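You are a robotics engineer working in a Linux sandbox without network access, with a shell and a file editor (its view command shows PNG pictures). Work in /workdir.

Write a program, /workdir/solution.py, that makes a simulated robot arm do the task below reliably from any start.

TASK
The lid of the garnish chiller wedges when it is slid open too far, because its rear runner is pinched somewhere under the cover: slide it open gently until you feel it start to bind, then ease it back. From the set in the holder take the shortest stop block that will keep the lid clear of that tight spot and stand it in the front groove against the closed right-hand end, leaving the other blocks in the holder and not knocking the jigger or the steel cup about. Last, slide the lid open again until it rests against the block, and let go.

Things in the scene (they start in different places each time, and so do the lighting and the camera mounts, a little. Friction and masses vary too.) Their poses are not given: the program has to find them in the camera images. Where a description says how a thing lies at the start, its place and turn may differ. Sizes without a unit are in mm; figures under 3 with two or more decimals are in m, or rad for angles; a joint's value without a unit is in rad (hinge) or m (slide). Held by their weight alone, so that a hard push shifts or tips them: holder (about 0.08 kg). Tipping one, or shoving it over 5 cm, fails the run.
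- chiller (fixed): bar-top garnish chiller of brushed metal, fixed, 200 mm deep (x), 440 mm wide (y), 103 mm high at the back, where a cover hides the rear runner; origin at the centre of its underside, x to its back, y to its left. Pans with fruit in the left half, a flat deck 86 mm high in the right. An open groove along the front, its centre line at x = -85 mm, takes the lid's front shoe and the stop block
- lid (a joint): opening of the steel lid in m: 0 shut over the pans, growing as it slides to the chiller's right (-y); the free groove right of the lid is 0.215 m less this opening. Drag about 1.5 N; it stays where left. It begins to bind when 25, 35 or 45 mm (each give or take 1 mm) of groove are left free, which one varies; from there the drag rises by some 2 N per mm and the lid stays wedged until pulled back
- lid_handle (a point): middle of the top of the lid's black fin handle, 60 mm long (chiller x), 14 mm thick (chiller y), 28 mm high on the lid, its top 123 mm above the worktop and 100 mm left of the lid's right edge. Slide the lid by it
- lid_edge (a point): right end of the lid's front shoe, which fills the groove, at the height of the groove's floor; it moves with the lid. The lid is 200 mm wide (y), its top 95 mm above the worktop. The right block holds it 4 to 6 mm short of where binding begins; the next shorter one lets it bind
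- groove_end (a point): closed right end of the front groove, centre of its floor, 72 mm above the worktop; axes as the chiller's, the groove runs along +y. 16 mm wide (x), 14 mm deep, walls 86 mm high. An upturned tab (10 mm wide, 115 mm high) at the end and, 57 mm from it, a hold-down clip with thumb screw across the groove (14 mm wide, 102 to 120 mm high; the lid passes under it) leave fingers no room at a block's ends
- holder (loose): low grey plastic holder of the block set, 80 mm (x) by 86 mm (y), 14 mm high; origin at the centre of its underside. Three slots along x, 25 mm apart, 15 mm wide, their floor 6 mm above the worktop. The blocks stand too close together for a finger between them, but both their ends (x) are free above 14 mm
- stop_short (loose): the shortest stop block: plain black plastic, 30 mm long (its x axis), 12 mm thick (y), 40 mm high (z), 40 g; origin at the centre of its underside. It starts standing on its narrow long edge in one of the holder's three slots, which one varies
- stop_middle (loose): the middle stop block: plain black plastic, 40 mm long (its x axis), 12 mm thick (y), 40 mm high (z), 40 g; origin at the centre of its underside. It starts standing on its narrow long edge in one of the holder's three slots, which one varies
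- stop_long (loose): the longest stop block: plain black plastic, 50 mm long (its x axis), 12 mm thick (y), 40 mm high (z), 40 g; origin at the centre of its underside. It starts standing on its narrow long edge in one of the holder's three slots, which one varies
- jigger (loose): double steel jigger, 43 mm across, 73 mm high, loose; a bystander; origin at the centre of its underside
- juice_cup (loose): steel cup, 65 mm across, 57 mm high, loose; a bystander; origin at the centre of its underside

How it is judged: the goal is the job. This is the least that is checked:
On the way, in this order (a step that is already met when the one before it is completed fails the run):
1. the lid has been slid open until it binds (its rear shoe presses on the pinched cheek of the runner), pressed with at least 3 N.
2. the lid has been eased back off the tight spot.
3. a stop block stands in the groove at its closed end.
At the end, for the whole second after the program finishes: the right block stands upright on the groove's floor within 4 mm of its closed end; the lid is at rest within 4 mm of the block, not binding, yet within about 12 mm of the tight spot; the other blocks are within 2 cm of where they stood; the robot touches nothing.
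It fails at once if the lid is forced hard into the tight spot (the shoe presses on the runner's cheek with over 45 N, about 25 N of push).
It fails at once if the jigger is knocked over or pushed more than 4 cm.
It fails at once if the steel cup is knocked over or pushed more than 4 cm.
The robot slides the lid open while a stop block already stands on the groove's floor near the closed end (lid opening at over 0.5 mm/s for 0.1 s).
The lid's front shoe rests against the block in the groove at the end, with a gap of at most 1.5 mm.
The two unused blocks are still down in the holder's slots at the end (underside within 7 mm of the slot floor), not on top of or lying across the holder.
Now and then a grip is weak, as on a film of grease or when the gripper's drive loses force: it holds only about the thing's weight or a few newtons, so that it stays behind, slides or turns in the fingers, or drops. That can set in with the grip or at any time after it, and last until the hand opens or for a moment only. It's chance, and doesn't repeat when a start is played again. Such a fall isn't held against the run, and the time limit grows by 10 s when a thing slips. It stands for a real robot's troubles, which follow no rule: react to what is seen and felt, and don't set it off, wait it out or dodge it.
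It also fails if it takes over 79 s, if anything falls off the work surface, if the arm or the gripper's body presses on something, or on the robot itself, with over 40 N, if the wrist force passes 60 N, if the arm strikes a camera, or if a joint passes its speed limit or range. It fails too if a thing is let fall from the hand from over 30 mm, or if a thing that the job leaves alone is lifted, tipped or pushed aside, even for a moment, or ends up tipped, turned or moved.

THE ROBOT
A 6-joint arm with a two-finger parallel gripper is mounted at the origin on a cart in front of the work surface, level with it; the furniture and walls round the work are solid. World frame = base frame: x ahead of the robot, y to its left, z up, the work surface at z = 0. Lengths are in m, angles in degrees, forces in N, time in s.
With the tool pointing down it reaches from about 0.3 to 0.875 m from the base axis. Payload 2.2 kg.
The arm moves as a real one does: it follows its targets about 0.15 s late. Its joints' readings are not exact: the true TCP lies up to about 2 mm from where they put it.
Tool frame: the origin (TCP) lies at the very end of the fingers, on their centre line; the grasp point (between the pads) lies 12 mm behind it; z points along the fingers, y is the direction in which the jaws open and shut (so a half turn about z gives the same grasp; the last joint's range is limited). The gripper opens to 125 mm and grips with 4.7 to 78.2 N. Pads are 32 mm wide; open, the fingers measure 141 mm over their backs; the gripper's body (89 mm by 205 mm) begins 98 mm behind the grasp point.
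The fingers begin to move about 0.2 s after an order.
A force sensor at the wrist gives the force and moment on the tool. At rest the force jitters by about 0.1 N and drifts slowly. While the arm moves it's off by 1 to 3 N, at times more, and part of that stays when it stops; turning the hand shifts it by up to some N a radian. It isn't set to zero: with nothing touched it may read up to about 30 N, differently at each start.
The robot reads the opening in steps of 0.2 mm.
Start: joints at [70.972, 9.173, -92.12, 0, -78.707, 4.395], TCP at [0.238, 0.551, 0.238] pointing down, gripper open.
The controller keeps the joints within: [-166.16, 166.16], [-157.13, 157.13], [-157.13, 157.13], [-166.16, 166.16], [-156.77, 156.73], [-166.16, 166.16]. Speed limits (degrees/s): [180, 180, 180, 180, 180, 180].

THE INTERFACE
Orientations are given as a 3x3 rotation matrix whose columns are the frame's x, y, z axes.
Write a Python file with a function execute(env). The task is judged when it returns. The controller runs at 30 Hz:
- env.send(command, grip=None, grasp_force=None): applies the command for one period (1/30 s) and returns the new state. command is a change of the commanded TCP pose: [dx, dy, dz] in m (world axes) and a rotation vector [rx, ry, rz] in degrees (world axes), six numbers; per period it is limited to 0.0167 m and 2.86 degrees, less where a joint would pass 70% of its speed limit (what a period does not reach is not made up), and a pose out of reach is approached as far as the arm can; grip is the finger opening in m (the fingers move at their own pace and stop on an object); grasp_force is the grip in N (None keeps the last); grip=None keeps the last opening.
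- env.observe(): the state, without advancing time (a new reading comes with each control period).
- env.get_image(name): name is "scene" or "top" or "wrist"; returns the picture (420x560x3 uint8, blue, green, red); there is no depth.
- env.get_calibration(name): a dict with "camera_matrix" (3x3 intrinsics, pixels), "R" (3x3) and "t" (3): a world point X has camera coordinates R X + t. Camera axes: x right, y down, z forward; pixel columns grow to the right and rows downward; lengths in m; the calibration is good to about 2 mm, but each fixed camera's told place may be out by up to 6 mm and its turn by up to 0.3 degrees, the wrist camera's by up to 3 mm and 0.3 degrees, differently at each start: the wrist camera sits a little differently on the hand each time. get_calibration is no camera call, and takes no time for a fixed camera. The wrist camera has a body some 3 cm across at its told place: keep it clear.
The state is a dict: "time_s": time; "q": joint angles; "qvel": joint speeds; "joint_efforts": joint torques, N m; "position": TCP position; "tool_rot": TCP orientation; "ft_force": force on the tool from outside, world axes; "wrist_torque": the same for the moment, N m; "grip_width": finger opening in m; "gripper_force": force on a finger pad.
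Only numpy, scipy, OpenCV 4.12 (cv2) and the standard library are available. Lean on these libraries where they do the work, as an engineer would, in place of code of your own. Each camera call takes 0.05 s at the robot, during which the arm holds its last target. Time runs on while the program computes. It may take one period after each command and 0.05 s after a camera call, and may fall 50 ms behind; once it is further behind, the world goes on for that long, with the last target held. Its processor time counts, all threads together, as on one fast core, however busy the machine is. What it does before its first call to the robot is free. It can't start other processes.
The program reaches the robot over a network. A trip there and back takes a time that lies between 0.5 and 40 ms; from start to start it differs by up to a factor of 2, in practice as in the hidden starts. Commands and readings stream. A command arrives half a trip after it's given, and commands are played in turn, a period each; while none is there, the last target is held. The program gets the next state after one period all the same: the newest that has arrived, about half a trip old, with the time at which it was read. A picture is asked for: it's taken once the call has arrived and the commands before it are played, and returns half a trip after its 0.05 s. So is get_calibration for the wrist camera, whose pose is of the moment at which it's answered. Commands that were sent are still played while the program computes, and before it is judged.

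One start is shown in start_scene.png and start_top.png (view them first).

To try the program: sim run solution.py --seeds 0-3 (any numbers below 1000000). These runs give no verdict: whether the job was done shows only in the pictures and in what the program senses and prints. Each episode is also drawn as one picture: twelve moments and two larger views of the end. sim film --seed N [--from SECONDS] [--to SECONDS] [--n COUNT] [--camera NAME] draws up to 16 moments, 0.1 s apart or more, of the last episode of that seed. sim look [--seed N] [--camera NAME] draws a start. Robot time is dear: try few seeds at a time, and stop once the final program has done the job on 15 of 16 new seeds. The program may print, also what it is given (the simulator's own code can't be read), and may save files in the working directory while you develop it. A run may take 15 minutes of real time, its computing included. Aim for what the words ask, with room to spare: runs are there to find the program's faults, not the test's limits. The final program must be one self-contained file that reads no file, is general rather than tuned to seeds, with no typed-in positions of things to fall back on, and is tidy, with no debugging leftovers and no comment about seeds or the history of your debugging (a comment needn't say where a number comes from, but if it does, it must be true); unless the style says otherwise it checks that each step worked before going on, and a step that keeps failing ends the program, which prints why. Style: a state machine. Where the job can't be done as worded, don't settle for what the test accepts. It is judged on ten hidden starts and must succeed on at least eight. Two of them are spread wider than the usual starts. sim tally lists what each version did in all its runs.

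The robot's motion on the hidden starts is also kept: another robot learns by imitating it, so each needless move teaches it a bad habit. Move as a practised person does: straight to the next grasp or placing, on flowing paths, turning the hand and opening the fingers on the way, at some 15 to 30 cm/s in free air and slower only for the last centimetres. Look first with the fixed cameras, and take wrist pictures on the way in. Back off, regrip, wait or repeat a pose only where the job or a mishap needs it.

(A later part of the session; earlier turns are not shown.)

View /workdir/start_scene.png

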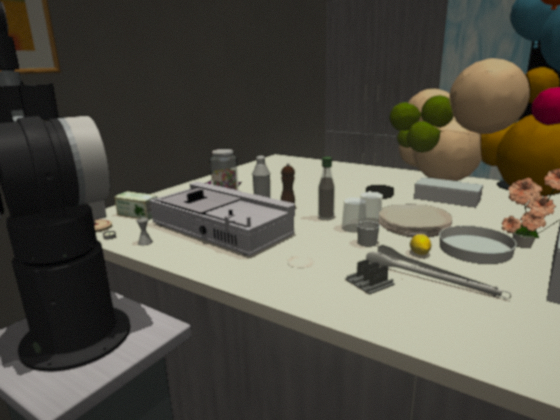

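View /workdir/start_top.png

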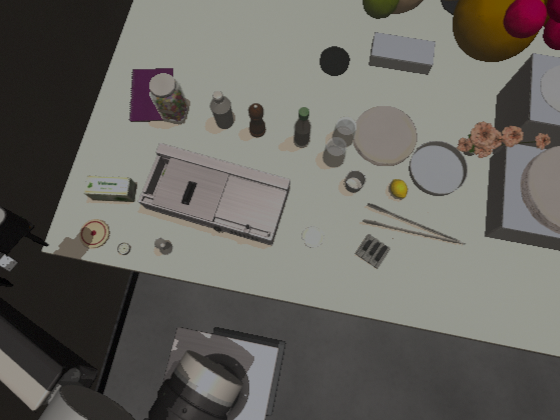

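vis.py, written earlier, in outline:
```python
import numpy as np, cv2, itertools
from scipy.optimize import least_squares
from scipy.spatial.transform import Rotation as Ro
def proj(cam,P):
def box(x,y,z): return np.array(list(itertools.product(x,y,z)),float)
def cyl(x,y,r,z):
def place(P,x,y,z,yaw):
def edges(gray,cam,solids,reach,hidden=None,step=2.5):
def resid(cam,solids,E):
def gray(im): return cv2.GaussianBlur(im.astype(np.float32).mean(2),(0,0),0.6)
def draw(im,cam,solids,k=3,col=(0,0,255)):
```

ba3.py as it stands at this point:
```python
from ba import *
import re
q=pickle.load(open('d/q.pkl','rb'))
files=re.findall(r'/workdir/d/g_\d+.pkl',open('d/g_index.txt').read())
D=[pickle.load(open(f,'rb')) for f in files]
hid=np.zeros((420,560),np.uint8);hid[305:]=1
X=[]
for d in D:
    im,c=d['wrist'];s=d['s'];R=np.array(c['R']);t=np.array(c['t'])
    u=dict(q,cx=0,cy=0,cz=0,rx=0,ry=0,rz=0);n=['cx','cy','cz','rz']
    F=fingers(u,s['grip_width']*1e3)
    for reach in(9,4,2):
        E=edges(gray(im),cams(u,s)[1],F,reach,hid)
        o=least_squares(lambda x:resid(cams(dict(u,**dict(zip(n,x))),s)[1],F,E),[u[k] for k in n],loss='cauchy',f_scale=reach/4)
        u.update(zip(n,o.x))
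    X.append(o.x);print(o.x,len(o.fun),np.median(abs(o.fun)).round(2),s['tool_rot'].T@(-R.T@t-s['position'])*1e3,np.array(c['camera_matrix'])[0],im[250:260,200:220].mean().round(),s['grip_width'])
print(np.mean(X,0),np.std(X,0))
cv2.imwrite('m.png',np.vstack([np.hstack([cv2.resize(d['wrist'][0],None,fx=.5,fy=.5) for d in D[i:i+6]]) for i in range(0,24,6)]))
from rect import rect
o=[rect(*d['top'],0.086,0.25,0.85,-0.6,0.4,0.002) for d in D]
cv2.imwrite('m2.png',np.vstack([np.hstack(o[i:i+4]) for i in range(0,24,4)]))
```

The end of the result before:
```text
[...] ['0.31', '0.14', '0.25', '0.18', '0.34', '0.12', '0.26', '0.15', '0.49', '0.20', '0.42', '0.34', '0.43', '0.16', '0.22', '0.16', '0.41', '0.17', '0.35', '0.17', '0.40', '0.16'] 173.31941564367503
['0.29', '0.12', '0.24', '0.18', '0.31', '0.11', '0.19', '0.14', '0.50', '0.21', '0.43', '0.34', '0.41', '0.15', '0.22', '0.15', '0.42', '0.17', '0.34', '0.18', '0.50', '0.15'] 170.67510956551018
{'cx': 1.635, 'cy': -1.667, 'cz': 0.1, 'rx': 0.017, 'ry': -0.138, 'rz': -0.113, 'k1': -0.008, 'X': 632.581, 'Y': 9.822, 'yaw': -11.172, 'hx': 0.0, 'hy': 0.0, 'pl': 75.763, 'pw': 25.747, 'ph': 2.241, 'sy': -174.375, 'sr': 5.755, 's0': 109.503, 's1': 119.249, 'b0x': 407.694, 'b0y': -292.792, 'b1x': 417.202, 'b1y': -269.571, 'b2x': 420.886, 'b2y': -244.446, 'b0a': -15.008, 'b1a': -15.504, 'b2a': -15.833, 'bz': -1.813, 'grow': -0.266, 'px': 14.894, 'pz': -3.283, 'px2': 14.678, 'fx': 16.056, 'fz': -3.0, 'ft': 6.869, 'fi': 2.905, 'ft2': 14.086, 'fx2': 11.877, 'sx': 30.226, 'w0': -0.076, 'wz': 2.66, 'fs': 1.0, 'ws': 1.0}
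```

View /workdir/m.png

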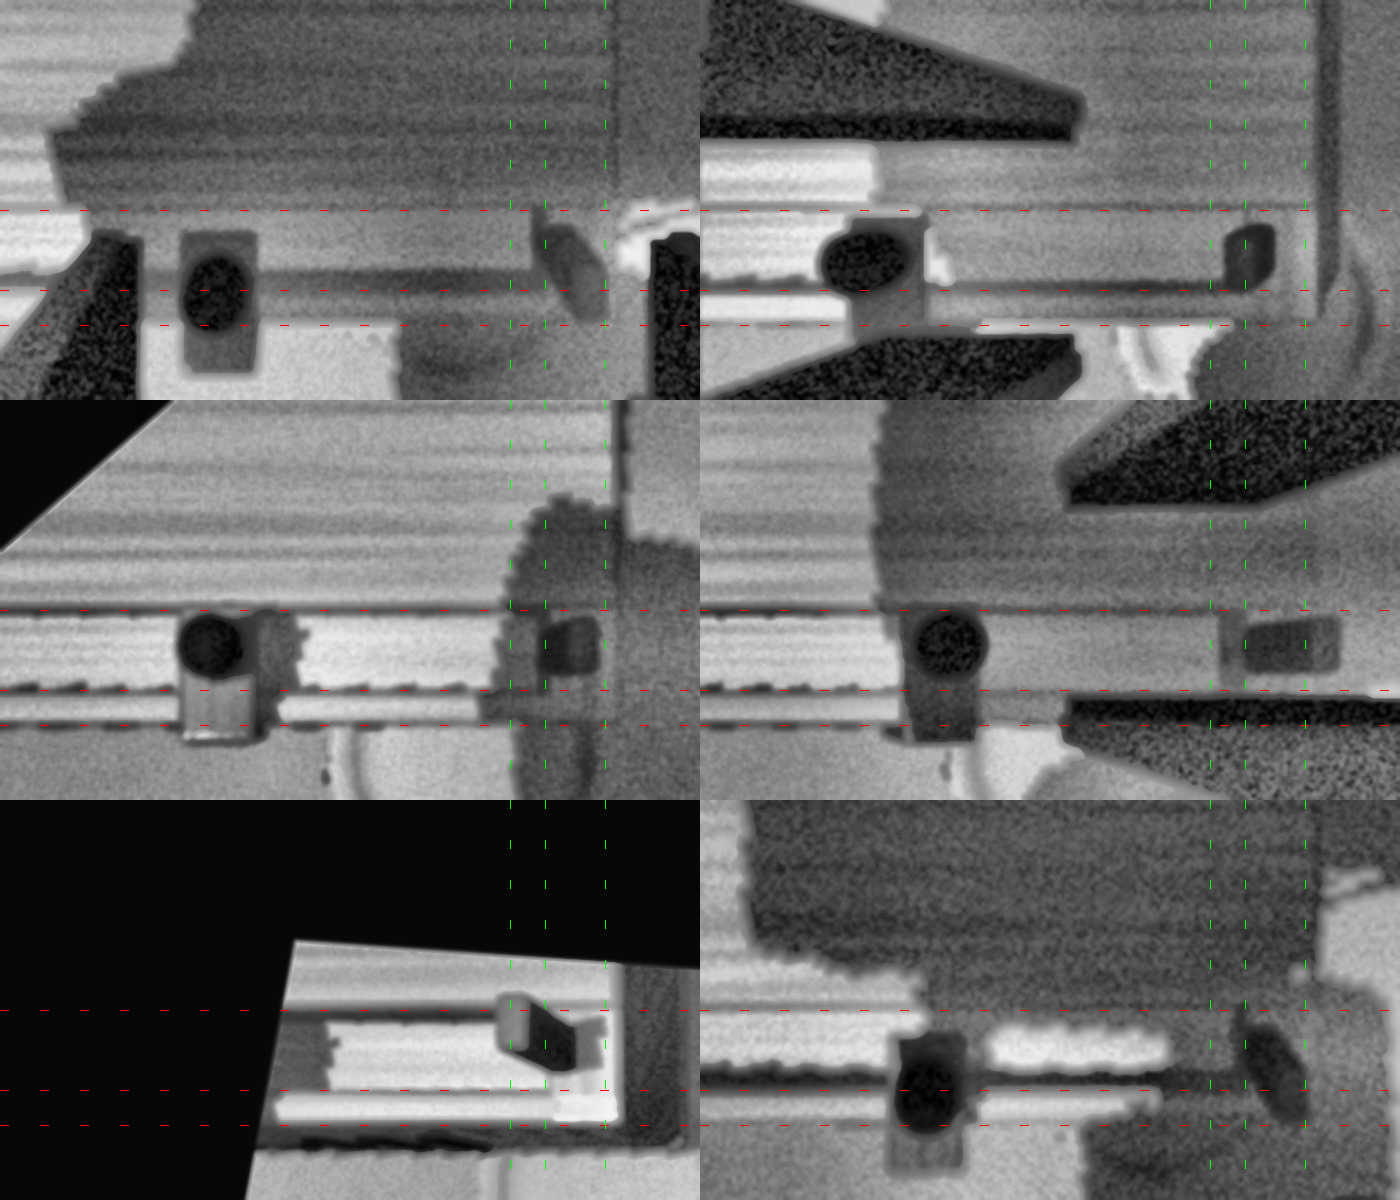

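```bash
cd /workdir; cat > t1.py <<'E'
from vis import *
import re,pickle,time
np.set_printoptions(precision=2,suppress=True,linewidth=170)
files=re.findall(r'/workdir/d/g_\d+.pkl',open('d/g_index.txt').read())
D=[pickle.load(open(f,'rb')) for f in files]
def cam(c): return np.array(c['camera_matrix']),np.array(c['R']),np.array(c['t'])*1e3
def sample(g,c,P):
    uv=proj(c,P.reshape(-1,3)).astype(np.float32).reshape(*P.shape[:-1],2)
    return cv2.remap(g,uv[...,0],uv[...,1],cv2.INTER_LINEAR,borderMode=cv2.BORDER_REPLICATE)
def search(g,c,z,shade,half,yaws,res=3):
    xs=np.arange(250,900,res);ys=np.arange(-650,550,res)
    X,Y=np.meshgrid(xs,ys,indexing='ij');plan=sample(g,c,np.dstack([X,Y,X*0+z]).astype(float))
    a=np.arange(-half,half+1,res);U,V=np.meshgrid(a,a,indexing='ij');best=[]
    for yaw in np.radians(yaws):
        T=shade(np.abs(U*np.cos(yaw)+V*np.sin(yaw)),np.abs(-U*np.sin(yaw)+V*np.cos(yaw))).astype(np.float32)
        r=cv2.matchTemplate(plan,cv2.GaussianBlur(T,(0,0),.8),cv2.TM_CCOEFF_NORMED)
        _,m,_,(j,i)=cv2.minMaxLoc(r)
        r[max(i-25,0):i+25,max(j-25,0):j+25]=0
        best.append((m,xs[i]+half,ys[j]+half,np.degrees(yaw),r.max()))
    return np.r_[max(best)[:4],max(b[4] for b in best)]
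out=[];out2=[]
for d in D:
    im,c=d['top'];c=cam(c);g=im.astype(np.float32).mean(2);t=time.time()
    h=search(g,c,100,lambda u,v:1.-((u<39)&(v<13)),54,range(-45,46,5))
    k=search(g,c,25,lambda u,v:np.where((u<23)&(v<35)&(np.abs(v-12.5)>5),0,np.where((u<41)&(v<44),.4,1)),54,range(-90,90,6))
    t=time.time()-t
    M=lambda x:[place(box([-38,38],[-13,13],[95,97]),x[0],x[1],0,x[2]),place(np.r_[box([-30,30],[-7,7],[95,119]),box([-27,27],[-4,4],[123])],x[0],x[1],0,x[2])]
    x=np.r_[h[1:3],np.radians(h[3])]
    for reach in(2,1):
        E=edges(g,c,M(x),reach,step=1)
        x=least_squares(lambda x:resid(c,M(x),E),x,loss='cauchy',f_scale=.4,x_scale=[1,1,.02]).x
    print(h,k,x[:2],np.degrees(x[2]).round(1),round(t,3))
    Y,X=np.meshgrid(np.arange(-60,-380,-1.),np.arange(-20,-120,-1.))
    P=place(np.dstack([X,Y,X*0+115]).reshape(-1,3),x[0],x[1],0,x[2]).reshape(*X.shape,3)
    b=sample(g,c,P);b[35,::8]=255;out.append(b)
    Y,Z=np.meshgrid(np.arange(-60,-380,-1.),np.arange(120,0,-1.))
    P=place(np.dstack([Y*0-70,Y,Z]).reshape(-1,3),x[0],x[1],0,x[2]).reshape(*Y.shape,3)
    out2.append(sample(g,c,P))
cv2.imwrite('m.png',np.vstack([np.hstack(o[i:i+4]) for o in(out,out2) for i in range(0,24,4)])*1.3)
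E
python3 t1.py
```

View /workdir/m.png

```text
[  0.97 634.    10.   -10.     0.72] [   0.96  415.   -269.    -18.      0.77] [636.74   9.41] -11.4 0.116
[  0.99 565.   139.    10.     0.68] [   0.95  511.   -287.     12.      0.77] [567.66 140.66] 10.1 0.101
[  0.97 622.   127.   -10.     0.62] [   0.94  466.   -278.    -18.      0.73] [623.71 127.59] -10.3 0.105
[  0.99 553.   208.     0.     0.76] [   0.92  568.   -299.     24.      0.76] [553.16 209.13] 2.1 0.107
[  0.98 577.    61.   -10.     0.72] [   0.95  436.   -317.      0.      0.73] [576.88  63.14] -10.1 0.107
[  0.97 619.   139.    -5.     0.77] [   0.94  409.   -434.    -12.      0.76] [621.71 138.45] -5.1 0.105
[  0.98 529.   163.     0.     0.65] [   0.95  397.   -311.     24.      0.75] [530.24 165.16] -2.8 0.101
[  0.98 613.   196.    -5.     0.77] [   0.95  460.   -254.    -12.      0.75] [614.21 197.49] -5.9 0.102
[  0.98 568.    97.     5.     0.7 ] [   0.92  481.   -326.     18.      0.75] [567.92  98.97] 6.4 0.101
[  0.99 637.   178.     5.     0.76] [   0.89  622.   -269.     -6.      0.71] [638.53 178.95] 6.0 0.101
[  0.97 604.   112.   -10.     0.71] [   0.95  499.   -311.    -30.      0.76] [606.61 111.34] -8.5 0.098
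[  0.94 628.   133.   -10.     0.79] [   0.94  457.   -326.     18.      0.68] [628.97 133.44] -12.0 0.105
[  0.98 547.   118.    -5.     0.73] [   0.95  580.   -263.      0.      0.74] [547.83 118.41] -7.6 0.096
[  0.98 613.   118.    -5.     0.78] [   0.95  451.   -371.      6.      0.78] [613.31 117.85] -5.5 0.1
[  0.99 541.   163.    10.     0.73] [   0.95  406.   -257.     30.      0.73] [541.7 164.1] 8.6 0.099
[  0.99 568.   100.   -10.     0.69] [   0.92  421.   -356.      0.      0.74] [570.33 100.37] -10.8 0.1
[  0.98 649.   133.    -5.     0.69] [   0.96  424.   -263.      0.      0.78] [648.85 133.72] -3.6 0.105
[  0.97 487.    97.     0.     0.78] [   0.95  442.   -398.     -6.      0.7 ] [486.76  96.74] -3.2 0.105
[  0.99 553.   100.   -10.     0.72] [   0.94  487.   -245.      0.      0.72] [554.33 100.99] -9.8 0.107
[  0.98 505.    97.   -10.     0.71] [   0.95  502.   -425.      0.      0.74] [504.83  98.85] -10.2 0.101
[  0.93 562.   175.     0.     0.71] [   0.92  421.   -182.    -12.      0.78] [562.5  175.38] 0.4 0.101
[  0.98 634.   133.   -10.     0.67] [   0.96  454.   -302.     -6.      0.75] [636.15 132.38] -9.6 0.098
[  0.99 514.   163.     5.     0.75] [   0.94  586.   -251.     30.      0.75] [515.59 164.68] 3.4 0.098
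[  0.92 565.   118.   -10.     0.64] [   0.89  553.   -266.     24.      0.74] [567.09 120.38] -9.2 0.107
[ WARN:0@3.355] global loadsave.cpp:1063 imwrite_ Unsupported depth image for selected encoder is fallbacked to CV_8U.
```

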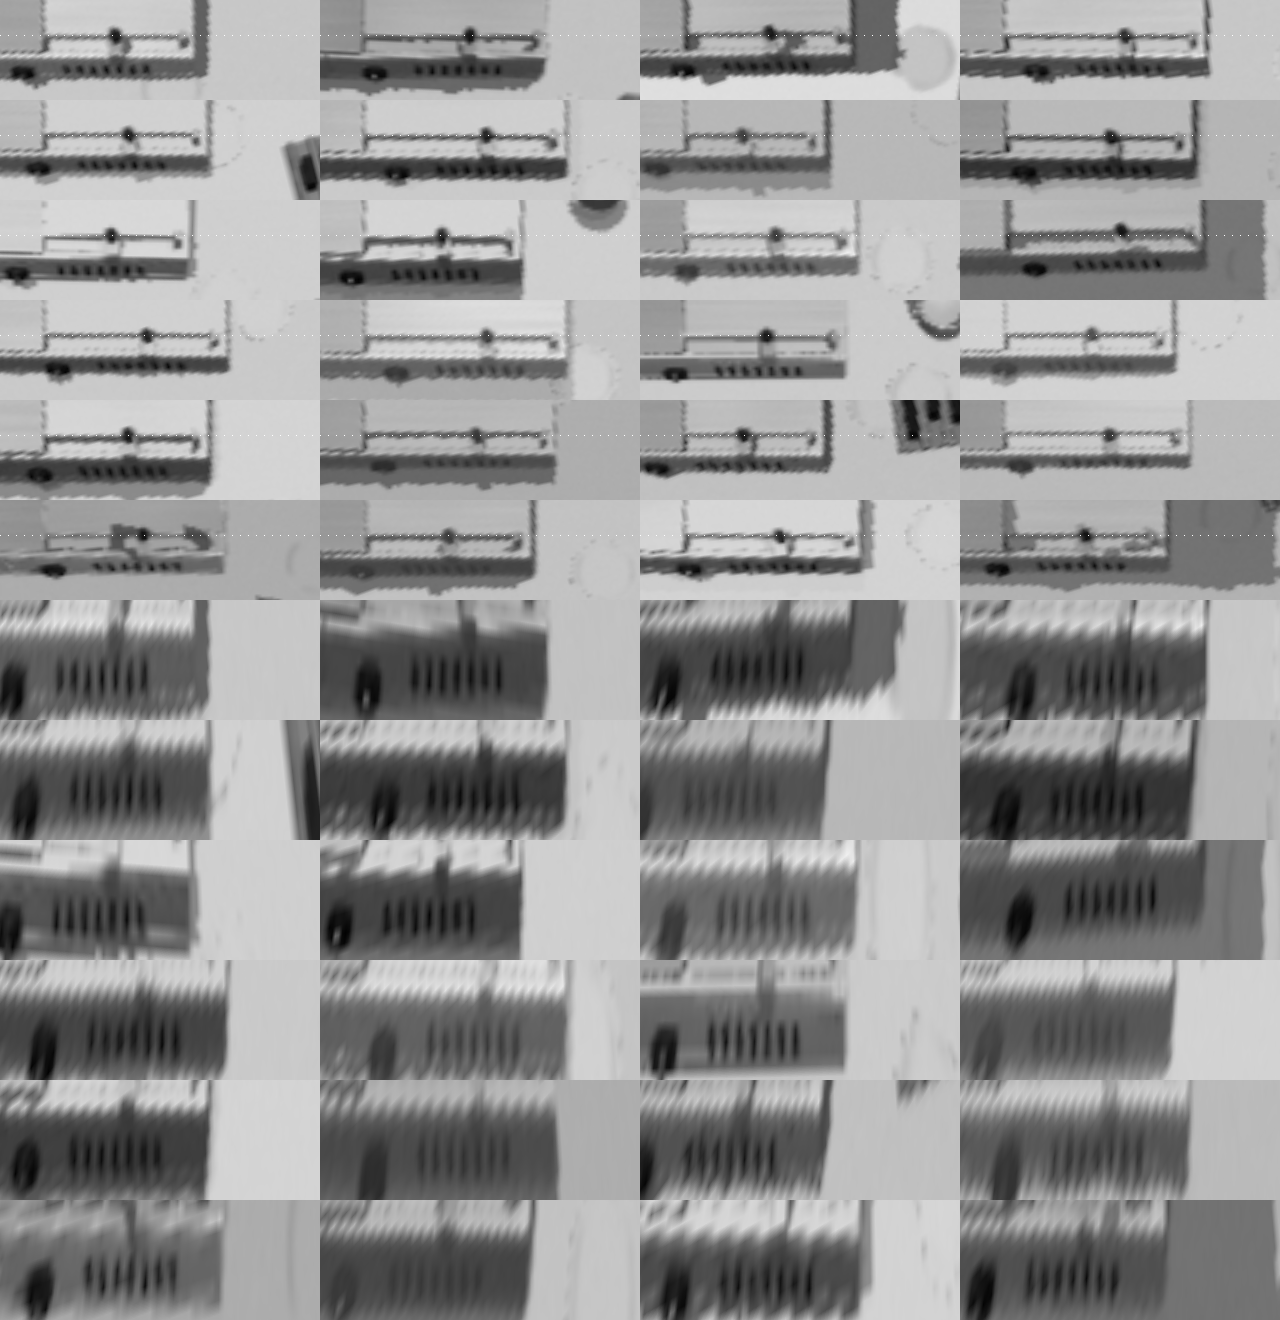

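```bash
cd /workdir; cat > solution.py <<'E'
"""Find where the chiller's lid binds, fit the right stop block, and slide the lid up to it.

Lengths are in mm and angles in degrees; metres appear only at the robot's interface.
The chiller frame used here has the chiller's axes and its origin under the groove's closed end.
"""
import itertools
from dataclasses import dataclass

import cv2
import numpy as np
from scipy.optimize import least_squares
from scipy.spatial.transform import Rotation

cv2.setNumThreads(1)

# Robot
PERIOD = 1 / 30
LAG_PERIODS = 4
START_TCP = (238, 551, 238)
FREE_SPEED = 200
TURN_SPEED = 54
PICTURE_AGE = 0.045
FIRST_HAND_ROW = 322

# Chiller
GROOVE_FLOOR, DECK, LID_TOP, HANDLE_TOP = 72, 86, 95, 123
SCREW_Y = 64
HANDLE_X = 55
HANDLE_TO_EDGE = 100
HANDLE_THICKNESS = 14
FULL_GROOVE = 215
BIND_SLOPE = 2.0
BLOCK_MARGIN = 5

# Blocks and holder
LENGTHS = (30, 40, 50)
THICKNESS, HEIGHT = 12, 40
SLOT_FLOOR, SLOT_PITCH = 6, 25

# Handling
HANDLE_GRIP_Z = 103
HANDLE_OPENING = 40
GRIP_FORCE = 18
END_GRIP_DEPTH, SIDE_GRIP_DEPTH = 25, 20
CARRY_Z = 162
CREEP_SPEED = 14
MAX_VISITS = 4


class Abort(Exception):
    """The job cannot be finished."""


class Setback(Exception):
    """A step did not work; the state machine goes on at `state`."""

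    def __init__(self, state, why):
        super().__init__(why)
        self.state = state


# ---------------------------------------------------------------- geometry

@dataclass
class Frame:
    """A level frame on the worktop."""
    x: float
    y: float
    yaw: float

    @property
    def xy(self):
        return np.array([self.x, self.y])

    @property
    def axes(self):
        c, s = np.cos(np.radians(self.yaw)), np.sin(np.radians(self.yaw))
        return np.array([[c, s], [-s, c]])

    def world(self, points):
        points = np.array(points, float)
        points[..., :2] = points[..., :2] @ self.axes + self.xy
        return points

    def local(self, point):
        return self.axes @ (np.asarray(point)[:2] - self.xy)

    def at(self, x, y, turn=0):
        return Frame(*self.world([x, y]), self.yaw + turn)


def box(xs, ys, zs):
    return np.array(list(itertools.product(xs, ys, zs)), float)


def grid(xs, ys, z):
    x, y = np.meshgrid(xs, ys, indexing="ij")
    return np.dstack([x, y, np.full(x.shape, float(z))])


def nearest_turn(yaw, reference, symmetry=180):
    return yaw + symmetry * round((reference - yaw) / symmetry)


def handle_shape(frame):
    """The black base plate and the fin with its rounded top, as convex solids."""
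    plate = box((-38, 38), (-13, 13), (LID_TOP, LID_TOP + 2))
    fin = np.r_[box((-30, 30), (-7, 7), (LID_TOP, HANDLE_TOP - 4)), box((-27, 27), (-4, 4), (HANDLE_TOP,))]
    return [frame.world(plate), frame.world(fin)]


def screw_shape(x, y):
    angles = np.linspace(0, 2 * np.pi, 16, endpoint=False)
    return [np.array([[x + 6 * np.cos(a), y + 6 * np.sin(a), z] for z in (110, 120) for a in angles])]


def block_shape(frame, size, bottom):
    x, y, z = size
    return frame.world(box((-x / 2, x / 2), (-y / 2, y / 2), (bottom, bottom + z)))


def slotted_shape(frame, length):
    """The part of a block that shows above the holder's ribs."""
    return block_shape(frame, (length, THICKNESS, HEIGHT - 4), SLOT_FLOOR + 4)


def finger_shapes(width):
    """Pads and fingers in the tool frame."""
    inner = width / 2
    pad = box((-14.9, 14.9), (inner, inner + 2.9), (-3.1, -45))
    finger = np.r_[box((-16, 16), (inner + 2.9, inner + 6.9), (-3,)),
                   box((-16, 16), (inner + 4, inner + 19), (-100,))]
    return [part * [1, side, 1] for side in (1, -1) for part in (pad, finger)]


# ---------------------------------------------------------------- vision

@dataclass
class Camera:
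    matrix: np.ndarray
    rot: np.ndarray
    origin: np.ndarray

    @classmethod
    def from_calibration(cls, calibration):
        rot = np.array(calibration["R"])
        return cls(np.array(calibration["camera_matrix"]), rot, -rot.T @ np.array(calibration["t"]) * 1000)

    def project(self, points):
        rays = (points - self.origin) @ (self.matrix @ self.rot).T
        return rays[..., :2] / rays[..., 2:]

    def carried_by(self, position, rot):
        return Camera(self.matrix, self.rot @ rot.T, position + rot @ self.origin)

    def paint(self, canvas, solids, value):
        for solid in solids:
            hull = cv2.convexHull(np.round(self.project(solid) * 16).astype(np.int32))
            cv2.fillConvexPoly(canvas, hull, value, shift=4)
        return canvas


class View:
    """A picture with its camera, and a mask of what the hand hides."""

    def __init__(self, image, camera, hidden=None):
        self.gray = cv2.cvtColor(image, cv2.COLOR_BGR2GRAY).astype(np.float32)
        self.gray = cv2.GaussianBlur(self.gray, (0, 0), 0.6)
        self.camera = camera
        self.hidden = np.zeros(self.gray.shape, np.uint8) if hidden is None else hidden

    def read(self, pixels):
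        pixels = pixels.astype(np.float32)
        return cv2.remap(self.gray, pixels[..., 0], pixels[..., 1], cv2.INTER_LINEAR,
                         borderMode=cv2.BORDER_REPLICATE)

    def plan(self, points):
        return self.read(self.camera.project(points))

    def outline(self, solids):
        """Samples of the solids' visible outline: weights on the corners, and outward normals."""
        corners = self.camera.project(np.vstack(solids))
        weights, normals, first = [], [], 0
        for solid in solids:
            hull = first + cv2.convexHull(corners[first:first + len(solid)].astype(np.float32),
                                          returnPoints=False)[:, 0]
            first += len(solid)
            for a, b in zip(hull, np.roll(hull, -1)):
                side = corners[b] - corners[a]
                length = max(np.hypot(*side), 1e-6)
                count = int(np.clip(length / 2.5 + 0.7, 0, 40))
                weight = np.zeros((count, len(corners)))
                weight[:, b] = (np.arange(count) + 0.5) / max(count, 1)
                weight[:, a] = 1 - weight[:, b]
                weights.append(weight)
                normals.append(np.tile([side[1] / length, -side[0] / length], (count, 1)))
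        weights, normals = np.vstack(weights), np.vstack(normals)
        covered = np.pad(self.camera.paint(self.hidden.copy(), solids, 1), 1, constant_values=1)
        outside = np.round(weights @ corners + 3 * normals).astype(int) + 1
        column, row = np.clip(outside, 0, np.array(covered.shape[::-1]) - 1).T
        free = covered[row, column] == 0
        return weights[free], normals[free]

    def edges(self, points, normals, reach):
        """Offsets along the normals to the strongest step out of black, and which are clear."""
        offsets = np.arange(-reach - 3, reach + 3.1, 0.5)
        profiles = self.read(points[:, None] + offsets[:, None] * normals[:, None])
        steps = np.log((profiles[:, 10:-2] + 10) / (profiles[:, 2:-10] + 10))
        best = steps.argmax(1)
        window = np.take_along_axis(profiles, best[:, None] + np.arange(13), 1)
        dark, light = window[:, :3].mean(1, keepdims=True), window[:, -3:].mean(1, keepdims=True)
        inside = np.clip((light - window) / np.maximum(light - dark, 1), 0, 1).sum(1)
        return offsets[best] + (inside - 0.5) / 2, steps.max(1) > 0.15

    def fit(self, shape, guess, reaches, between=lambda: None):
        """Fit the outline of the black solids shape(params).

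        Returns the parameters and the share of the visible outline that lies on edges.
        """
        params, share = np.array(guess, float), 0.0
        for reach in reaches:
            solids = shape(params)
            weights, normals = self.outline(solids)
            if len(weights) < 3 * len(params):
                return params, 0.0
            points = weights @ self.camera.project(np.vstack(solids))
            offsets, clear = self.edges(points, normals, reach)
            if clear.sum() < 2 * len(params):
                return params, 0.0

            def slope(step):
                moved = weights @ self.camera.project(np.vstack(shape(params + step)))
                return ((moved - points) * normals).sum(1)[clear]

            # A weak pull towards the guess holds whatever the picture leaves open.
            jacobian = np.r_[np.column_stack([slope(step) for step in np.eye(len(params))]),
                             0.05 * np.eye(len(params))]
            wanted = np.r_[offsets[clear], np.zeros(len(params))]
            result = least_squares(lambda step: jacobian @ step - wanted, np.zeros(len(params)),
                                   jac=lambda step: jacobian.copy(), loss="soft_l1", f_scale=reach / 10,
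                                   xtol=1e-3, ftol=1e-3, max_nfev=15)
            params = params + result.x
            share = np.sum(np.abs(result.fun[:-len(params)]) < 1.5) / len(weights)
            between()
        return params, share


def search_worktop(view, z, shade, yaws):
    """Best match within reach of a pattern shade(|x|, |y|) at height z: its frame and score."""
    cell, half = 3, 54
    xs, ys = np.arange(250, 900, cell), np.arange(-700, 600, cell)
    plan = view.plan(grid(xs, ys, z))
    patch = grid(*[np.arange(-half, half + 1, cell)] * 2, 0)
    matches = []
    for yaw in yaws:
        x, y = np.abs(Frame(0, 0, -yaw).world(patch)[..., :2]).transpose(2, 0, 1)
        pattern = cv2.GaussianBlur(shade(x, y).astype(np.float32), (0, 0), 0.8)
        _, score, _, (j, i) = cv2.minMaxLoc(cv2.matchTemplate(plan, pattern, cv2.TM_CCOEFF_NORMED))
        matches.append((Frame(xs[i] + half, ys[j] + half, yaw), score))
    return max(matches, key=lambda match: match[1])


def find_chiller(view):
    """The chiller frame and the free length of groove, from the handle and the thumb screw."""
    handle, score = search_worktop(view, 100, lambda x, y: (x > 39) | (y > 13), range(-50, 51, 5))
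    if score < 0.8:
        raise Setback("survey", "the lid's handle is not in the top picture")
    handle = Frame(*view.fit(lambda p: handle_shape(Frame(*p)), [*handle.xy, handle.yaw], (2, 1))[0])
    farthest = FULL_GROOVE + HANDLE_TO_EDGE - SCREW_Y + 10
    strip = handle.world(grid(np.arange(-10, 11) - HANDLE_X, -np.arange(110, farthest), 115))
    darkness = cv2.GaussianBlur(view.plan(strip), (0, 0), 2.5)
    screw = strip[np.unravel_index(darkness.argmin(), darkness.shape)]
    return chiller_from(handle.xy, screw[:2])


def chiller_from(handle, screw):
    span = handle - screw
    along = np.sqrt(span @ span - HANDLE_X ** 2)
    yaw = np.degrees(np.arctan2(span[1], span[0]) - np.arctan2(along, HANDLE_X))
    return Frame(*screw, yaw).at(0, -SCREW_Y), along + SCREW_Y - HANDLE_TO_EDGE


def find_holder(view):
    def shade(x, y):
        blocks = (x < 23) & (y < 35) & (np.abs(y - SLOT_PITCH / 2) > 5)
        return np.where(blocks, 0, np.where((x < 41) & (y < 44), 0.4, 1))

    holder, score = search_worktop(view, 25, shade, range(-90, 90, 5))
    if score < 0.8:
        raise Setback("survey", "the holder is not in the top picture")
    return holder


def match_block_set(view, holder, between):
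    """Which block is in which slot, and roughly where: {length: frame}."""
    centre = view.camera.project(np.array([*holder.xy, 25]))
    half, slack = 48, 14
    left, top = centre - 2 * half
    shrunk = Camera(np.array([[0.5, 0, -left / 2], [0, 0.5, -top / 2], [0, 0, 1]]) @ view.camera.matrix,
                    view.camera.rot, view.camera.origin)
    offsets = 2 * np.arange(-half - slack, half + slack)
    region = np.log(view.read(centre + np.dstack(np.meshgrid(offsets, offsets))) + 10)
    matches = []
    for order in itertools.permutations(LENGTHS):
        for turn in (-4, 0, 4):
            turned = holder.at(0, 0, turn)
            blocks = {length: turned.at(0, (slot - 1) * SLOT_PITCH) for slot, length in enumerate(order)}
            mask = shrunk.paint(np.zeros((2 * half, 2 * half), np.uint8),
                                [block_shape(turned, (80, 86, 10), 0)], 1)
            pattern = shrunk.paint(np.ones(mask.shape, np.float32),
                                   [slotted_shape(frame, length) for length, frame in blocks.items()], 0)
            scores = cv2.matchTemplate(region, pattern, cv2.TM_CCOEFF_NORMED, mask=mask)
            _, score, _, shift = cv2.minMaxLoc(np.nan_to_num(scores, posinf=0, neginf=0))
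            matches.append((score, 2 * (np.array(shift) - slack), blocks))
        between()
    _, shift, blocks = max(matches, key=lambda match: match[0])
    ray = np.linalg.solve(view.camera.matrix @ view.camera.rot, [*(centre + shift), 1])
    found = view.camera.origin + ray * (25 - view.camera.origin[2]) / ray[2]
    return {length: Frame(*(frame.xy + found[:2] - holder.xy), frame.yaw) for length, frame in blocks.items()}


def fit_block_set(view, blocks, reaches, between):
    def shape(params):
        return [slotted_shape(Frame(*pose), length) for length, pose in zip(blocks, params.reshape(-1, 3))]

    guess = np.ravel([[*frame.xy, frame.yaw] for frame in blocks.values()])
    params, share = view.fit(shape, guess, reaches, between)
    return {length: Frame(*pose) for length, pose in zip(blocks, params.reshape(-1, 3))}, share


def calibrate_on_fingers(image, camera, width):
    """Correct the wrist camera's place and roll in the tool frame from the finger tips it sees."""
    fingers = finger_shapes(width)
    tips = camera.project(np.vstack([finger[:4] for finger in fingers[1::2]]))
    hidden = np.ones(image.shape[:2], np.uint8)
    hidden[:FIRST_HAND_ROW - 15, int(tips[:, 0].min()) + 3:int(tips[:, 0].max()) - 2] = 0

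    def shape(params):
        return [Frame(*params[[0, 1, 3]]).world(part) + [0, 0, params[2]] for part in fingers]

    (x, y, z, roll), share = View(image, camera, hidden).fit(shape, np.zeros(4), (10, 4, 2))
    if share < 0.6:
        raise Setback("survey", "the finger tips are not clear in the wrist picture")
    back = Rotation.from_euler("z", -roll, degrees=True).as_matrix()
    return camera.carried_by(-back @ [x, y, z], back)


# ---------------------------------------------------------------- motion

@dataclass(eq=False)
class Stroke:
    """A smooth change of the hand's pose. Strokes add up, so overlapping ones round the corners."""
    change: np.ndarray
    periods: int
    elapsed: int = 0

    @property
    def share(self):
        return min(self.elapsed / self.periods, 1.0)

    @property
    def remainder(self):
        return self.change * (1 - self.share ** 2 * (3 - 2 * self.share))


def hand_rotation(yaw, tilt):
    return Rotation.from_euler("ZYX", [yaw, tilt, 180], degrees=True)


class Arm:
    """Streams the hand's pose (x, y, z, yaw, tilt about the jaws' axis) and reads the sensors."""

    def __init__(self, env):
        self.env = env
        self.state = env.observe()
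        rot = np.array(self.state["tool_rot"])
        self.goal = np.array([*START_TCP, np.degrees(np.arctan2(rot[1, 0], rot[0, 0])), 0.0])
        self.sent = self.goal.copy()
        self.planned = [self.goal.copy()] * (LAG_PERIODS + 2)
        self.states = [self.state]
        self.strokes = []
        self.trim = np.zeros(5)
        self.touching = False
        self.opening = None
        self.held = None
        self.force_zero = np.zeros(3)
        self.camera = None

    @property
    def position(self):
        return np.array(self.state["position"]) * 1000

    @property
    def width(self):
        return self.state["grip_width"] * 1000

    @property
    def force(self):
        return np.array(self.state["ft_force"]) - np.array(self.state["tool_rot"]) @ self.force_zero

    def zero_force(self):
        """The sensor's offset turns with the hand, so it is kept in the tool frame."""
        self.force_zero = np.mean([np.array(s["tool_rot"]).T @ s["ft_force"] for s in self.states[-5:]], 0)

    def move(self, xy=None, z=None, yaw=None, tilt=None, speed=FREE_SPEED, seconds=0.3):
        """Begin a stroke from where the strokes under way will end. It lasts at least `seconds`."""
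        wanted = [*((None, None) if xy is None else xy), z, yaw, tilt]
        change = np.array([0 if new is None else new - old for new, old in zip(wanted, self.goal)], float)
        seconds = max(seconds, np.linalg.norm(change[:3]) / speed, np.linalg.norm(change[3:]) / TURN_SPEED)
        stroke = Stroke(change, int(np.ceil(seconds / PERIOD)))
        self.goal = self.goal + change
        self.strokes.append(stroke)
        return stroke

    def step(self):
        for stroke in self.strokes:
            stroke.elapsed += 1
        self.strokes = [stroke for stroke in self.strokes if stroke.share < 1]
        pose = self.goal - sum(stroke.remainder for stroke in self.strokes)
        self.planned.append(pose)
        target = pose + self.trim
        turn = hand_rotation(*target[3:]) * hand_rotation(*self.sent[3:]).inv()
        self.state = self.env.send(np.r_[(target - self.sent)[:3] / 1000, turn.as_rotvec(degrees=True)],
                                   grip=None if self.opening is None else self.opening / 1000,
                                   grasp_force=GRIP_FORCE)
        self.sent = target
        self.states.append(self.state)
        self.update_trim()
        if self.held and abs(self.width - self.held[0]) > 2.5:
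            state, self.held = self.held[1], None
            raise Setback(state, f"the grip slipped, fingers at {self.width:.1f} mm")

    def update_trim(self):
        """In slow free motion, take out the tracking error across the path."""
        due = self.planned[-1 - LAG_PERIODS]
        travel = (self.planned[-1] - self.planned[-2 - LAG_PERIODS])[:3]
        distance = np.linalg.norm(travel)
        if self.touching or distance > 15 or np.linalg.norm(travel[:2]) > 3:
            return
        error = due[:3] - self.position
        error -= travel * (error @ travel) / (distance ** 2 + 0.25)
        self.trim[:3] += 0.07 * np.clip(error, -1.5, 1.5)

    def run(self, stroke, share=1.0):
        while stroke.share < share:
            self.step()

    def settle(self, periods=LAG_PERIODS):
        while self.strokes:
            self.step()
        for _ in range(periods):
            self.step()

    def halt(self):
        self.goal, self.strokes = self.planned[-1].copy(), []

    def feel(self, direction, limit, force, speed=CREEP_SPEED):
        """Creep on along `direction`, up to `limit` beyond the goal, until resisted by `force`.

        On contact the hand stops where it is. Returns whether it met anything.
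        """
        direction = np.r_[direction, 0, 0]
        crept, ramp, resisted = 0.0, 0.0, 0
        while self.strokes or crept < limit:
            ramp = min(ramp + 0.25, 1.0)
            advance = min(ramp * speed * PERIOD, limit - crept)
            self.goal, crept = self.goal + advance * direction, crept + advance
            self.step()
            resistance = -self.force @ direction[:3]
            resisted = resisted + 1 if resistance > force else 0
            if resisted > 1 or resistance > 1.5 * force:
                self.halt()
                self.goal -= direction * ((self.goal[:3] - self.position) @ direction[:3])
                return True
        return False

    def close_on(self, width, on_slip):
        """Close the fingers on something `width` wide and watch that grip from then on."""
        self.opening, self.touching = 0, True
        for _ in range(45):
            self.step()
            still = abs(self.state["grip_width"] - self.states[-3]["grip_width"]) < 0.0003
            if still and (self.state["gripper_force"] > GRIP_FORCE / 2 or self.width < 1):
                break
        if abs(self.width - width) > 2:
            raise Setback(on_slip, f"the fingers closed to {self.width:.1f} mm, not {width} mm")
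        self.held = (self.width, on_slip)

    def let_go(self, opening):
        """Open the fingers, and return once they are clear of what they held."""
        clear = min(self.width + 4, opening - 1)
        self.opening, self.held = opening, None
        for _ in range(30):
            self.step()
            if self.width > clear:
                self.touching = False
                return
        raise Abort("the fingers do not open")

    def mount_camera(self):
        told = Camera.from_calibration(self.env.get_calibration("wrist"))
        self.state = self.env.observe()
        rot = np.array(self.state["tool_rot"])
        in_tool = told.carried_by(-rot.T @ self.position, rot.T)
        self.camera = calibrate_on_fingers(self.env.get_image("wrist"), in_tool, self.width)

    def hand_mask(self, width):
        mask = self.camera.paint(np.zeros((420, 560), np.uint8), finger_shapes(width), 1)
        mask[FIRST_HAND_ROW:] = 1
        return cv2.dilate(mask, np.ones((7, 7), np.uint8))

    def look(self):
        """A wrist picture, posed between the readings before and after it."""
        before = self.state
        image = self.env.get_image("wrist")
        after = self.state = self.env.observe()
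        share = np.clip(1 - PICTURE_AGE / max(after["time_s"] - before["time_s"], PICTURE_AGE), 0, 1)
        position, rot, width = ((1 - share) * np.array(before[key]) + share * np.array(after[key])
                                for key in ("position", "tool_rot", "grip_width"))
        return View(image, self.camera.carried_by(position * 1000, rot), self.hand_mask(width * 1000))


# ---------------------------------------------------------------- the job

class Job:
    """The state machine. Each state checks its own result and returns the next state's name."""

    def __init__(self, env):
        self.env = env
        self.arm = Arm(env)
        self.chiller = self.holder = None
        self.free = None
        self.bind_at = None
        self.length = None
        self.block = None
        self.block_fitted = False

    def run(self):
        state, visits = "survey", {}
        while state != "done":
            visits[state] = visits.get(state, 0) + 1
            if visits[state] > MAX_VISITS:
                raise Abort(f"step '{state}' keeps failing")
            print(f"{self.arm.state['time_s']:5.1f} s  {state}")
            try:
                state = getattr(self, state)()
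            except Setback as setback:
                print(f"         setback: {setback}")
                self.arm.halt()
                state = setback.state

    @property
    def handle(self):
        return self.chiller.at(HANDLE_X, self.free + HANDLE_TO_EDGE)

    def free_at_hand(self):
        return self.chiller.local(self.arm.position)[1] - HANDLE_TO_EDGE

    @property
    def rightwards(self):
        return np.r_[-self.chiller.axes[1], 0]

    def fit_handle(self, view, reaches):
        guess = [*self.handle.xy, self.handle.yaw]
        params, share = view.fit(lambda p: handle_shape(Frame(*p)), guess, reaches, self.arm.step)
        print("   handle", params - guess, share)
        return Frame(*params) if share > 0.7 else None

    def fit_screw(self, view, guess, reaches):
        params, share = view.fit(lambda p: screw_shape(*p), guess, reaches, self.arm.step)
        print("   screw", self.chiller.axes @ (params - guess), share)
        return params if share > 0.6 else None

    def survey(self):
        view = View(self.env.get_image("top"), Camera.from_calibration(self.env.get_calibration("top")))
        self.chiller, self.free = find_chiller(view)
        self.holder = find_holder(view)
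        self.arm.mount_camera()
        print("  ", self.chiller, self.free, self.holder, self.arm.camera.origin)
        return "take_handle"

    def take_handle(self):
        arm = self.arm
        arm.opening = HANDLE_OPENING
        across = arm.move(self.handle.xy, yaw=self.chiller.yaw)
        seconds = across.periods * PERIOD
        arm.run(across, 0.5)
        down = arm.move(z=HANDLE_TOP + 12, seconds=seconds / 2 + 0.5)
        arm.run(across)
        for _ in range(3):
            arm.step()
        handle = self.fit_handle(arm.look(), (20, 8, 3, 2))
        if handle is None:
            raise Setback("take_handle", "the handle is not where it should be")
        if self.bind_at is None:
            self.chiller = handle.at(-HANDLE_X, -self.free - HANDLE_TO_EDGE)
        else:
            self.free = self.chiller.local(handle.xy)[1] - HANDLE_TO_EDGE
        arm.move(self.handle.xy, yaw=self.chiller.yaw, seconds=0.3)
        down = arm.move(z=HANDLE_GRIP_Z, seconds=0.6)
        arm.run(down, 0.85)
        arm.close_on(HANDLE_THICKNESS, "retake_handle")
        arm.zero_force()
        return "slide_to_block" if self.block_fitted else "feel_bind"

    def slide_until_resisted(self, fast_to, limit, force):
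        arm = self.arm
        if self.free > fast_to:
            arm.run(arm.move(self.chiller.at(HANDLE_X, fast_to + HANDLE_TO_EDGE).xy, speed=85, seconds=0.5), 0.85)
        met = arm.feel(self.rightwards, min(self.free, fast_to) - limit, force)
        self.free = self.free_at_hand()
        return met

    def feel_bind(self):
        arm = self.arm
        if not self.slide_until_resisted(max(LENGTHS) + 5, min(LENGTHS) - 17, 6.5):
            raise Abort("the lid does not bind")
        drag = np.median([-(s["ft_force"] - s["tool_rot"] @ arm.force_zero) @ self.rightwards for s in arm.states[-22:-10]])
        self.bind_at = self.free + (-arm.force @ self.rightwards - drag) / BIND_SLOPE
        print("   bind", self.bind_at, self.free, drag)
        return "ease_back"

    def ease_back(self):
        arm = self.arm
        self.free = self.bind_at + 27
        arm.run(arm.move(self.handle.xy, seconds=0.7), 0.85)
        arm.let_go(HANDLE_OPENING)
        return "pick_block"

    def pick_block(self):
        arm = self.arm
        yaw = nearest_turn(self.holder.yaw + 90, -60)
        arm.run(arm.move(z=CARRY_Z, seconds=0.6), 0.45)
        across = arm.move(self.holder.xy, yaw=yaw)
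        arm.run(across, 0.25)
        view = arm.look()
        handle = self.fit_handle(view, (10, 4, 2))
        screw = None if handle is None else self.fit_screw(view, self.chiller.at(0, SCREW_Y).xy + handle.xy - self.handle.xy, (8, 3, 2))
        if screw is not None:
            seen, free = chiller_from(handle.xy, screw)
            print("   free", free - self.free, seen.yaw - self.chiller.yaw)
            self.bind_at += free - self.free
            self.chiller, self.free = self.handle.at(-HANDLE_X, -free - HANDLE_TO_EDGE), free
        self.length = min(LENGTHS, key=lambda length: abs(length - BLOCK_MARGIN - self.bind_at))
        print("   bind", self.bind_at, self.length)
        arm.opening = self.length + 22
        arm.run(across, 0.75)
        down = arm.move(z=SLOT_FLOOR + HEIGHT + 30, seconds=across.periods * PERIOD / 4 + 0.7)
        arm.run(across)
        for _ in range(3):
            arm.step()
        view = arm.look()
        blocks = match_block_set(view, self.holder, arm.step)
        blocks, share = fit_block_set(view, blocks, (8, 4, 2), arm.step)
        print("   blocks", share, {k: (self.holder.local(b.xy), b.yaw) for k, b in blocks.items()})
        grasp = self.grasp_in_holder(blocks)
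        over = arm.move(grasp.xy, yaw=nearest_turn(grasp.yaw + 90, yaw), seconds=0.45)
        arm.run(over, 0.5)
        arm.move(z=SLOT_FLOOR + HEIGHT + 8, seconds=0.6)
        arm.run(over)
        for _ in range(4):
            arm.step()
        old = blocks
        blocks, share = fit_block_set(arm.look(), blocks, (4, 2), arm.step)
        print("   blocks", share, {k: (old[k].local(b.xy), b.yaw) for k, b in blocks.items()})
        grasp = self.grasp_in_holder(blocks)
        arm.move(grasp.xy, yaw=nearest_turn(grasp.yaw + 90, yaw), seconds=0.2)
        arm.run(arm.move(z=SLOT_FLOOR + HEIGHT - END_GRIP_DEPTH, seconds=0.7), 0.9)
        arm.close_on(self.length, "find_block")
        self.block = blocks[self.length]
        return "stand_block"

    def grasp_in_holder(self, blocks):
        """Where to grip the chosen block so that the fingers keep clear of its neighbours."""
        block = blocks[self.length]
        sides = [block.local(other.xy)[1] for other in blocks.values() if other is not block]
        near = [side for side in sides if abs(side) < 1.5 * SLOT_PITCH]
        return block.at(0, np.mean(near) if len(near) == 2 else -4 * np.sign(near[0]))

    def stand_block(self):
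        arm = self.arm
        hand = Frame(*arm.goal[[0, 1, 3]])
        offset = hand.local(self.block.xy)[0]
        spot = self.chiller.at(HANDLE_X, self.length / 2 + 3.5)
        arm.run(arm.move(z=CARRY_Z, seconds=0.9), 0.45)
        arm.touching = False
        across = arm.move(spot.at(-offset, 0).xy, yaw=self.chiller.yaw)
        arm.run(across, 0.75)
        rest = DECK + HEIGHT - END_GRIP_DEPTH
        down = arm.move(z=rest + 5, seconds=0.9)
        arm.run(down, 0.6)
        arm.zero_force()
        arm.touching = True
        if not arm.feel([0, 0, -1], 11, 3.5):
            raise Setback("find_block", "the block did not meet the deck")
        print("   deck", arm.position[2] - rest)
        arm.let_go(self.length + 20)
        self.block = spot.at(0, 0, 90)
        return "regrip_block"

    def regrip_block(self):
        arm = self.arm
        shift = max(0, 19 - self.length / 2)
        turn = arm.move(self.block.at(shift, 0).xy, DECK + HEIGHT - SIDE_GRIP_DEPTH, self.block.yaw)
        arm.run(turn, 0.7)
        arm.opening = 36
        arm.run(turn)
        view = arm.look()
        size = (self.length, THICKNESS, HEIGHT)
        guess = [*self.block.xy, self.block.yaw]
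        params, share = view.fit(lambda p: [block_shape(Frame(*p), size, DECK)], guess, (6, 3, 2), arm.step)
        print("   block", self.block.local(params), params[2] - self.block.yaw, share)
        if share < 0.6:
            raise Setback("find_block", "the block does not stand on the deck")
        self.block = Frame(*params)
        screw = self.fit_screw(view, self.chiller.at(0, SCREW_Y).xy, (8, 3, 2))
        if screw is not None:
            self.chiller = Frame(*screw, self.chiller.yaw).at(0, -SCREW_Y)
        arm.move(self.block.at(shift, 0).xy, seconds=0.2)
        arm.close_on(THICKNESS, "find_block")
        return "insert_block"

    def insert_block(self):
        arm = self.arm
        offset = Frame(*arm.goal[[0, 1, 3]]).local(self.block.xy)[0]
        gap = min(3.0, (57 - self.length) / 2)
        along = gap + self.length / 2 - offset
        arm.run(arm.move(z=arm.goal[2] + 9, seconds=0.4), 0.4)
        arm.touching = False
        across = arm.move(self.chiller.at(0, along).xy, yaw=self.chiller.yaw + 90, seconds=0.7)
        arm.run(across)
        for _ in range(3):
            arm.step()
        screw = self.fit_screw(arm.look(), self.chiller.at(0, SCREW_Y).xy, (5, 2))
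        if screw is not None:
            self.chiller = Frame(*screw, self.chiller.yaw).at(0, -SCREW_Y)
        arm.move(self.chiller.at(0, along).xy, seconds=0.2)
        arm.zero_force()
        rest = GROOVE_FLOOR + HEIGHT - SIDE_GRIP_DEPTH
        arm.move(z=rest + 14, seconds=0.7)
        arm.touching = True
        met = arm.feel([0, 0, -1], 19, 3.5)
        print("   floor", met, arm.position[2] - rest, self.chiller.local(arm.position) - [0, along])
        arm.move(z=arm.goal[2] + 0.7, seconds=0.1)
        arm.settle()
        arm.zero_force()
        met = arm.feel(self.rightwards, gap + 4, 3.0, 10)
        print("   end", met, self.chiller.local(arm.position)[1] - along + gap)
        arm.let_go(HANDLE_OPENING)
        arm.run(arm.move(z=CARRY_Z - 5, seconds=0.6), 0.6)
        self.block_fitted = True
        return "take_handle"

    def slide_to_block(self):
        met = self.slide_until_resisted(self.length + 7, self.length - 4, 5.5)
        print("   block", met, self.free - self.length)
        self.arm.let_go(HANDLE_OPENING)
        self.arm.move(z=CARRY_Z, seconds=0.6)
        self.arm.settle()
        return "done"


def execute(env):
    try:
        Job(env).run()
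    except Abort as reason:
        print(f"Stopped: {reason}")
E
cat > dev.py <<'E'
import numpy as np, pickle, traceback, types, sys, time, os
np.set_printoptions(precision=2,suppress=True,linewidth=170,legacy='1.25')
sol=types.ModuleType('sol');sys.modules['sol']=sol
exec(compile(open('/workdir/solution.py').read(),'solution.py','exec'),sol.__dict__)
if os.path.exists('/workdir/hook.py'): exec(open('/workdir/hook.py').read())
class Env:
    def __init__(s,e): s.e=e;s.log=[];s.pics=[];s.views=[];s.cal={}
    def send(s,c,grip=None,grasp_force=None):
        r=s.e.send(c,grip=grip,grasp_force=grasp_force);s.log.append((np.array(c),grip,r));return r
    def observe(s): return s.e.observe()
    def get_calibration(s,n): s.cal[n]=s.e.get_calibration(n);return s.cal[n]
    def get_image(s,n):
        a=s.e.observe();im=s.e.get_image(n);s.pics.append((n,im,a,s.e.observe(),len(s.log)));return im
def execute(env):
    e=Env(env);look=sol.Arm.look
    def L(self):
        v=look(self);e.views.append((len(e.pics)-1,v.camera.matrix,v.camera.rot,v.camera.origin,v.hidden));return v
    sol.Arm.look=L
    try: sol.execute(e)
    except Exception: print(traceback.format_exc())
    sol.Arm.look=look
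    name='/workdir/d/r_%d.pkl'%(int(e.pics[0][1].sum())%100000)
    pickle.dump((e.log,e.pics,e.views,e.cal),open(name,'wb'));print(name)
E
cat > t2.py <<'E'
import solution as S,pickle,re,numpy as np,time
np.set_printoptions(precision=2,suppress=True,legacy='1.25')
files=re.findall(r'/workdir/d/g_\d+.pkl',open('d/g_index.txt').read());X=[]
for f in files:
    d=pickle.load(open(f,'rb'));t=time.time()
    v=S.View(d['top'][0],S.Camera.from_calibration(d['top'][1]))
    c,free=S.find_chiller(v);h=S.find_holder(v)
    rot=d['s']['tool_rot'];told=S.Camera.from_calibration(d['wrist'][1]).carried_by(-rot.T@d['s']['position']*1e3,rot.T)
    k=S.calibrate_on_fingers(d['wrist'][0],told,d['s']['grip_width']*1e3)
    x=np.r_[k.origin-told.origin,S.Rotation.from_matrix(k.rot.T@told.rot).as_rotvec(degrees=True)[2]];X.append(x)
    print(c.xy,round(c.yaw,1),round(free,1),h,x,round(time.time()-t,2))
print(np.mean(X,0),np.std(X,0))
E
python3 t2.py
```

```text
[ 533.43 -214.01] -11.8 139.6 Frame(x=415, y=-268, yaw=-15) [ 1.56 -0.94  0.17  0.19] 0.11
[ 560.43 -137.96] 9.9 173.0 Frame(x=511, y=-286, yaw=10) [ 1.26  1.89 -0.35  0.19] 0.09
[ 526.28 -113.29] -9.7 153.2 Frame(x=466, y=-277, yaw=-20) [ 1.92 -1.35 -0.89 -0.18] 0.1
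[507.36 -81.82] 1.8 188.5 Frame(x=568, y=-298, yaw=25) [-0.15 -0.34  0.81  0.1 ] 0.09
[ 478.74 -175.41] -10.1 151.7 Frame(x=436, y=-316, yaw=0) [-0.74 -0.19 -3.01  0.25] 0.11
[ 540.62 -145.14] -5.1 189.1 Frame(x=409, y=-433, yaw=-10) [-2.39 -1.38 -1.49 -0.09] 0.1
[463.97 -57.98] -2.9 126.0 Frame(x=397, y=-310, yaw=25) [ 0.22 -1.2   1.57  0.12] 0.1
[527.46 -69.98] -6.7 174.8 Frame(x=460, y=-253, yaw=-15) [0.12 0.38 0.32 0.18] 0.11
[ 538.91 -140.88] 6.3 135.0 Frame(x=481, y=-325, yaw=15) [ 0.66  0.16  0.31 -0.13] 0.13
[606.9  -71.04] 5.4 145.6 Frame(x=622, y=-268, yaw=-5) [-0.29 -1.8  -0.07  0.  ] 0.11
[ 512.66 -136.63] -8.8 159.3 Frame(x=499, y=-310, yaw=-30) [ 1.48  1.69 -2.1   0.14] 0.12
[ 520.68 -135.7 ] -11.0 184.0 Frame(x=454, y=-328, yaw=20) [ 2.2  -1.82 -1.53 -0.08] 0.12
[ 456.03 -142.76] -7.9 171.0 Frame(x=580, y=-262, yaw=0) [-0.92 -0.09  1.42  0.02] 0.11
[ 527.91 -165.64] -6.0 190.7 Frame(x=451, y=-370, yaw=5) [-0.21 -2.3   0.63 -0.06] 0.12
[522.91 -91.99] 8.2 150.6 Frame(x=406, y=-259, yaw=30) [ 1.16 -1.   -0.42  0.05] 0.11
[ 468.28 -140.52] -10.8 155.7 Frame(x=421, y=-355, yaw=0) [-0.14  2.37  1.    0.01] 0.1
[ 576.4  -114.01] -4.0 151.3 Frame(x=424, y=-262, yaw=0) [ 1.69 -0.16  0.63 -0.05] 0.09
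[ 414.56 -180.76] -3.5 181.3 Frame(x=442, y=-400, yaw=-10) [-1.84 -0.36  1.68 -0.14] 0.09
[ 460.98 -113.71] -9.9 127.0 Frame(x=487, y=-247, yaw=0) [ 1.63 -1.16  1.48 -0.15] 0.09
[ 402.02 -160.07] -10.2 173.0 Frame(x=502, y=-424, yaw=0) [ 0.33  0.69 -0.67 -0.23] 0.09
[509.8  -91.13] 0.5 166.0 Frame(x=421, y=-181, yaw=-10) [ 0.   -0.45  0.48  0.1 ] 0.09
[ 537.87 -106.56] -10.0 152.3 Frame(x=454, y=-301, yaw=-5) [-1.15 -0.84  0.4   0.02] 0.1
[ 474.12 -102.64] 2.9 164.6 Frame(x=586, y=-250, yaw=30) [ 0.67 -0.8  -1.45  0.15] 0.09
[ 471.92 -116.72] -9.4 149.0 Frame(x=553, y=-265, yaw=25) [ 0.88 -1.08  2.01 -0.09] 0.09
[ 0.33 -0.42  0.04  0.01] [1.17 1.15 1.26 0.13]
```

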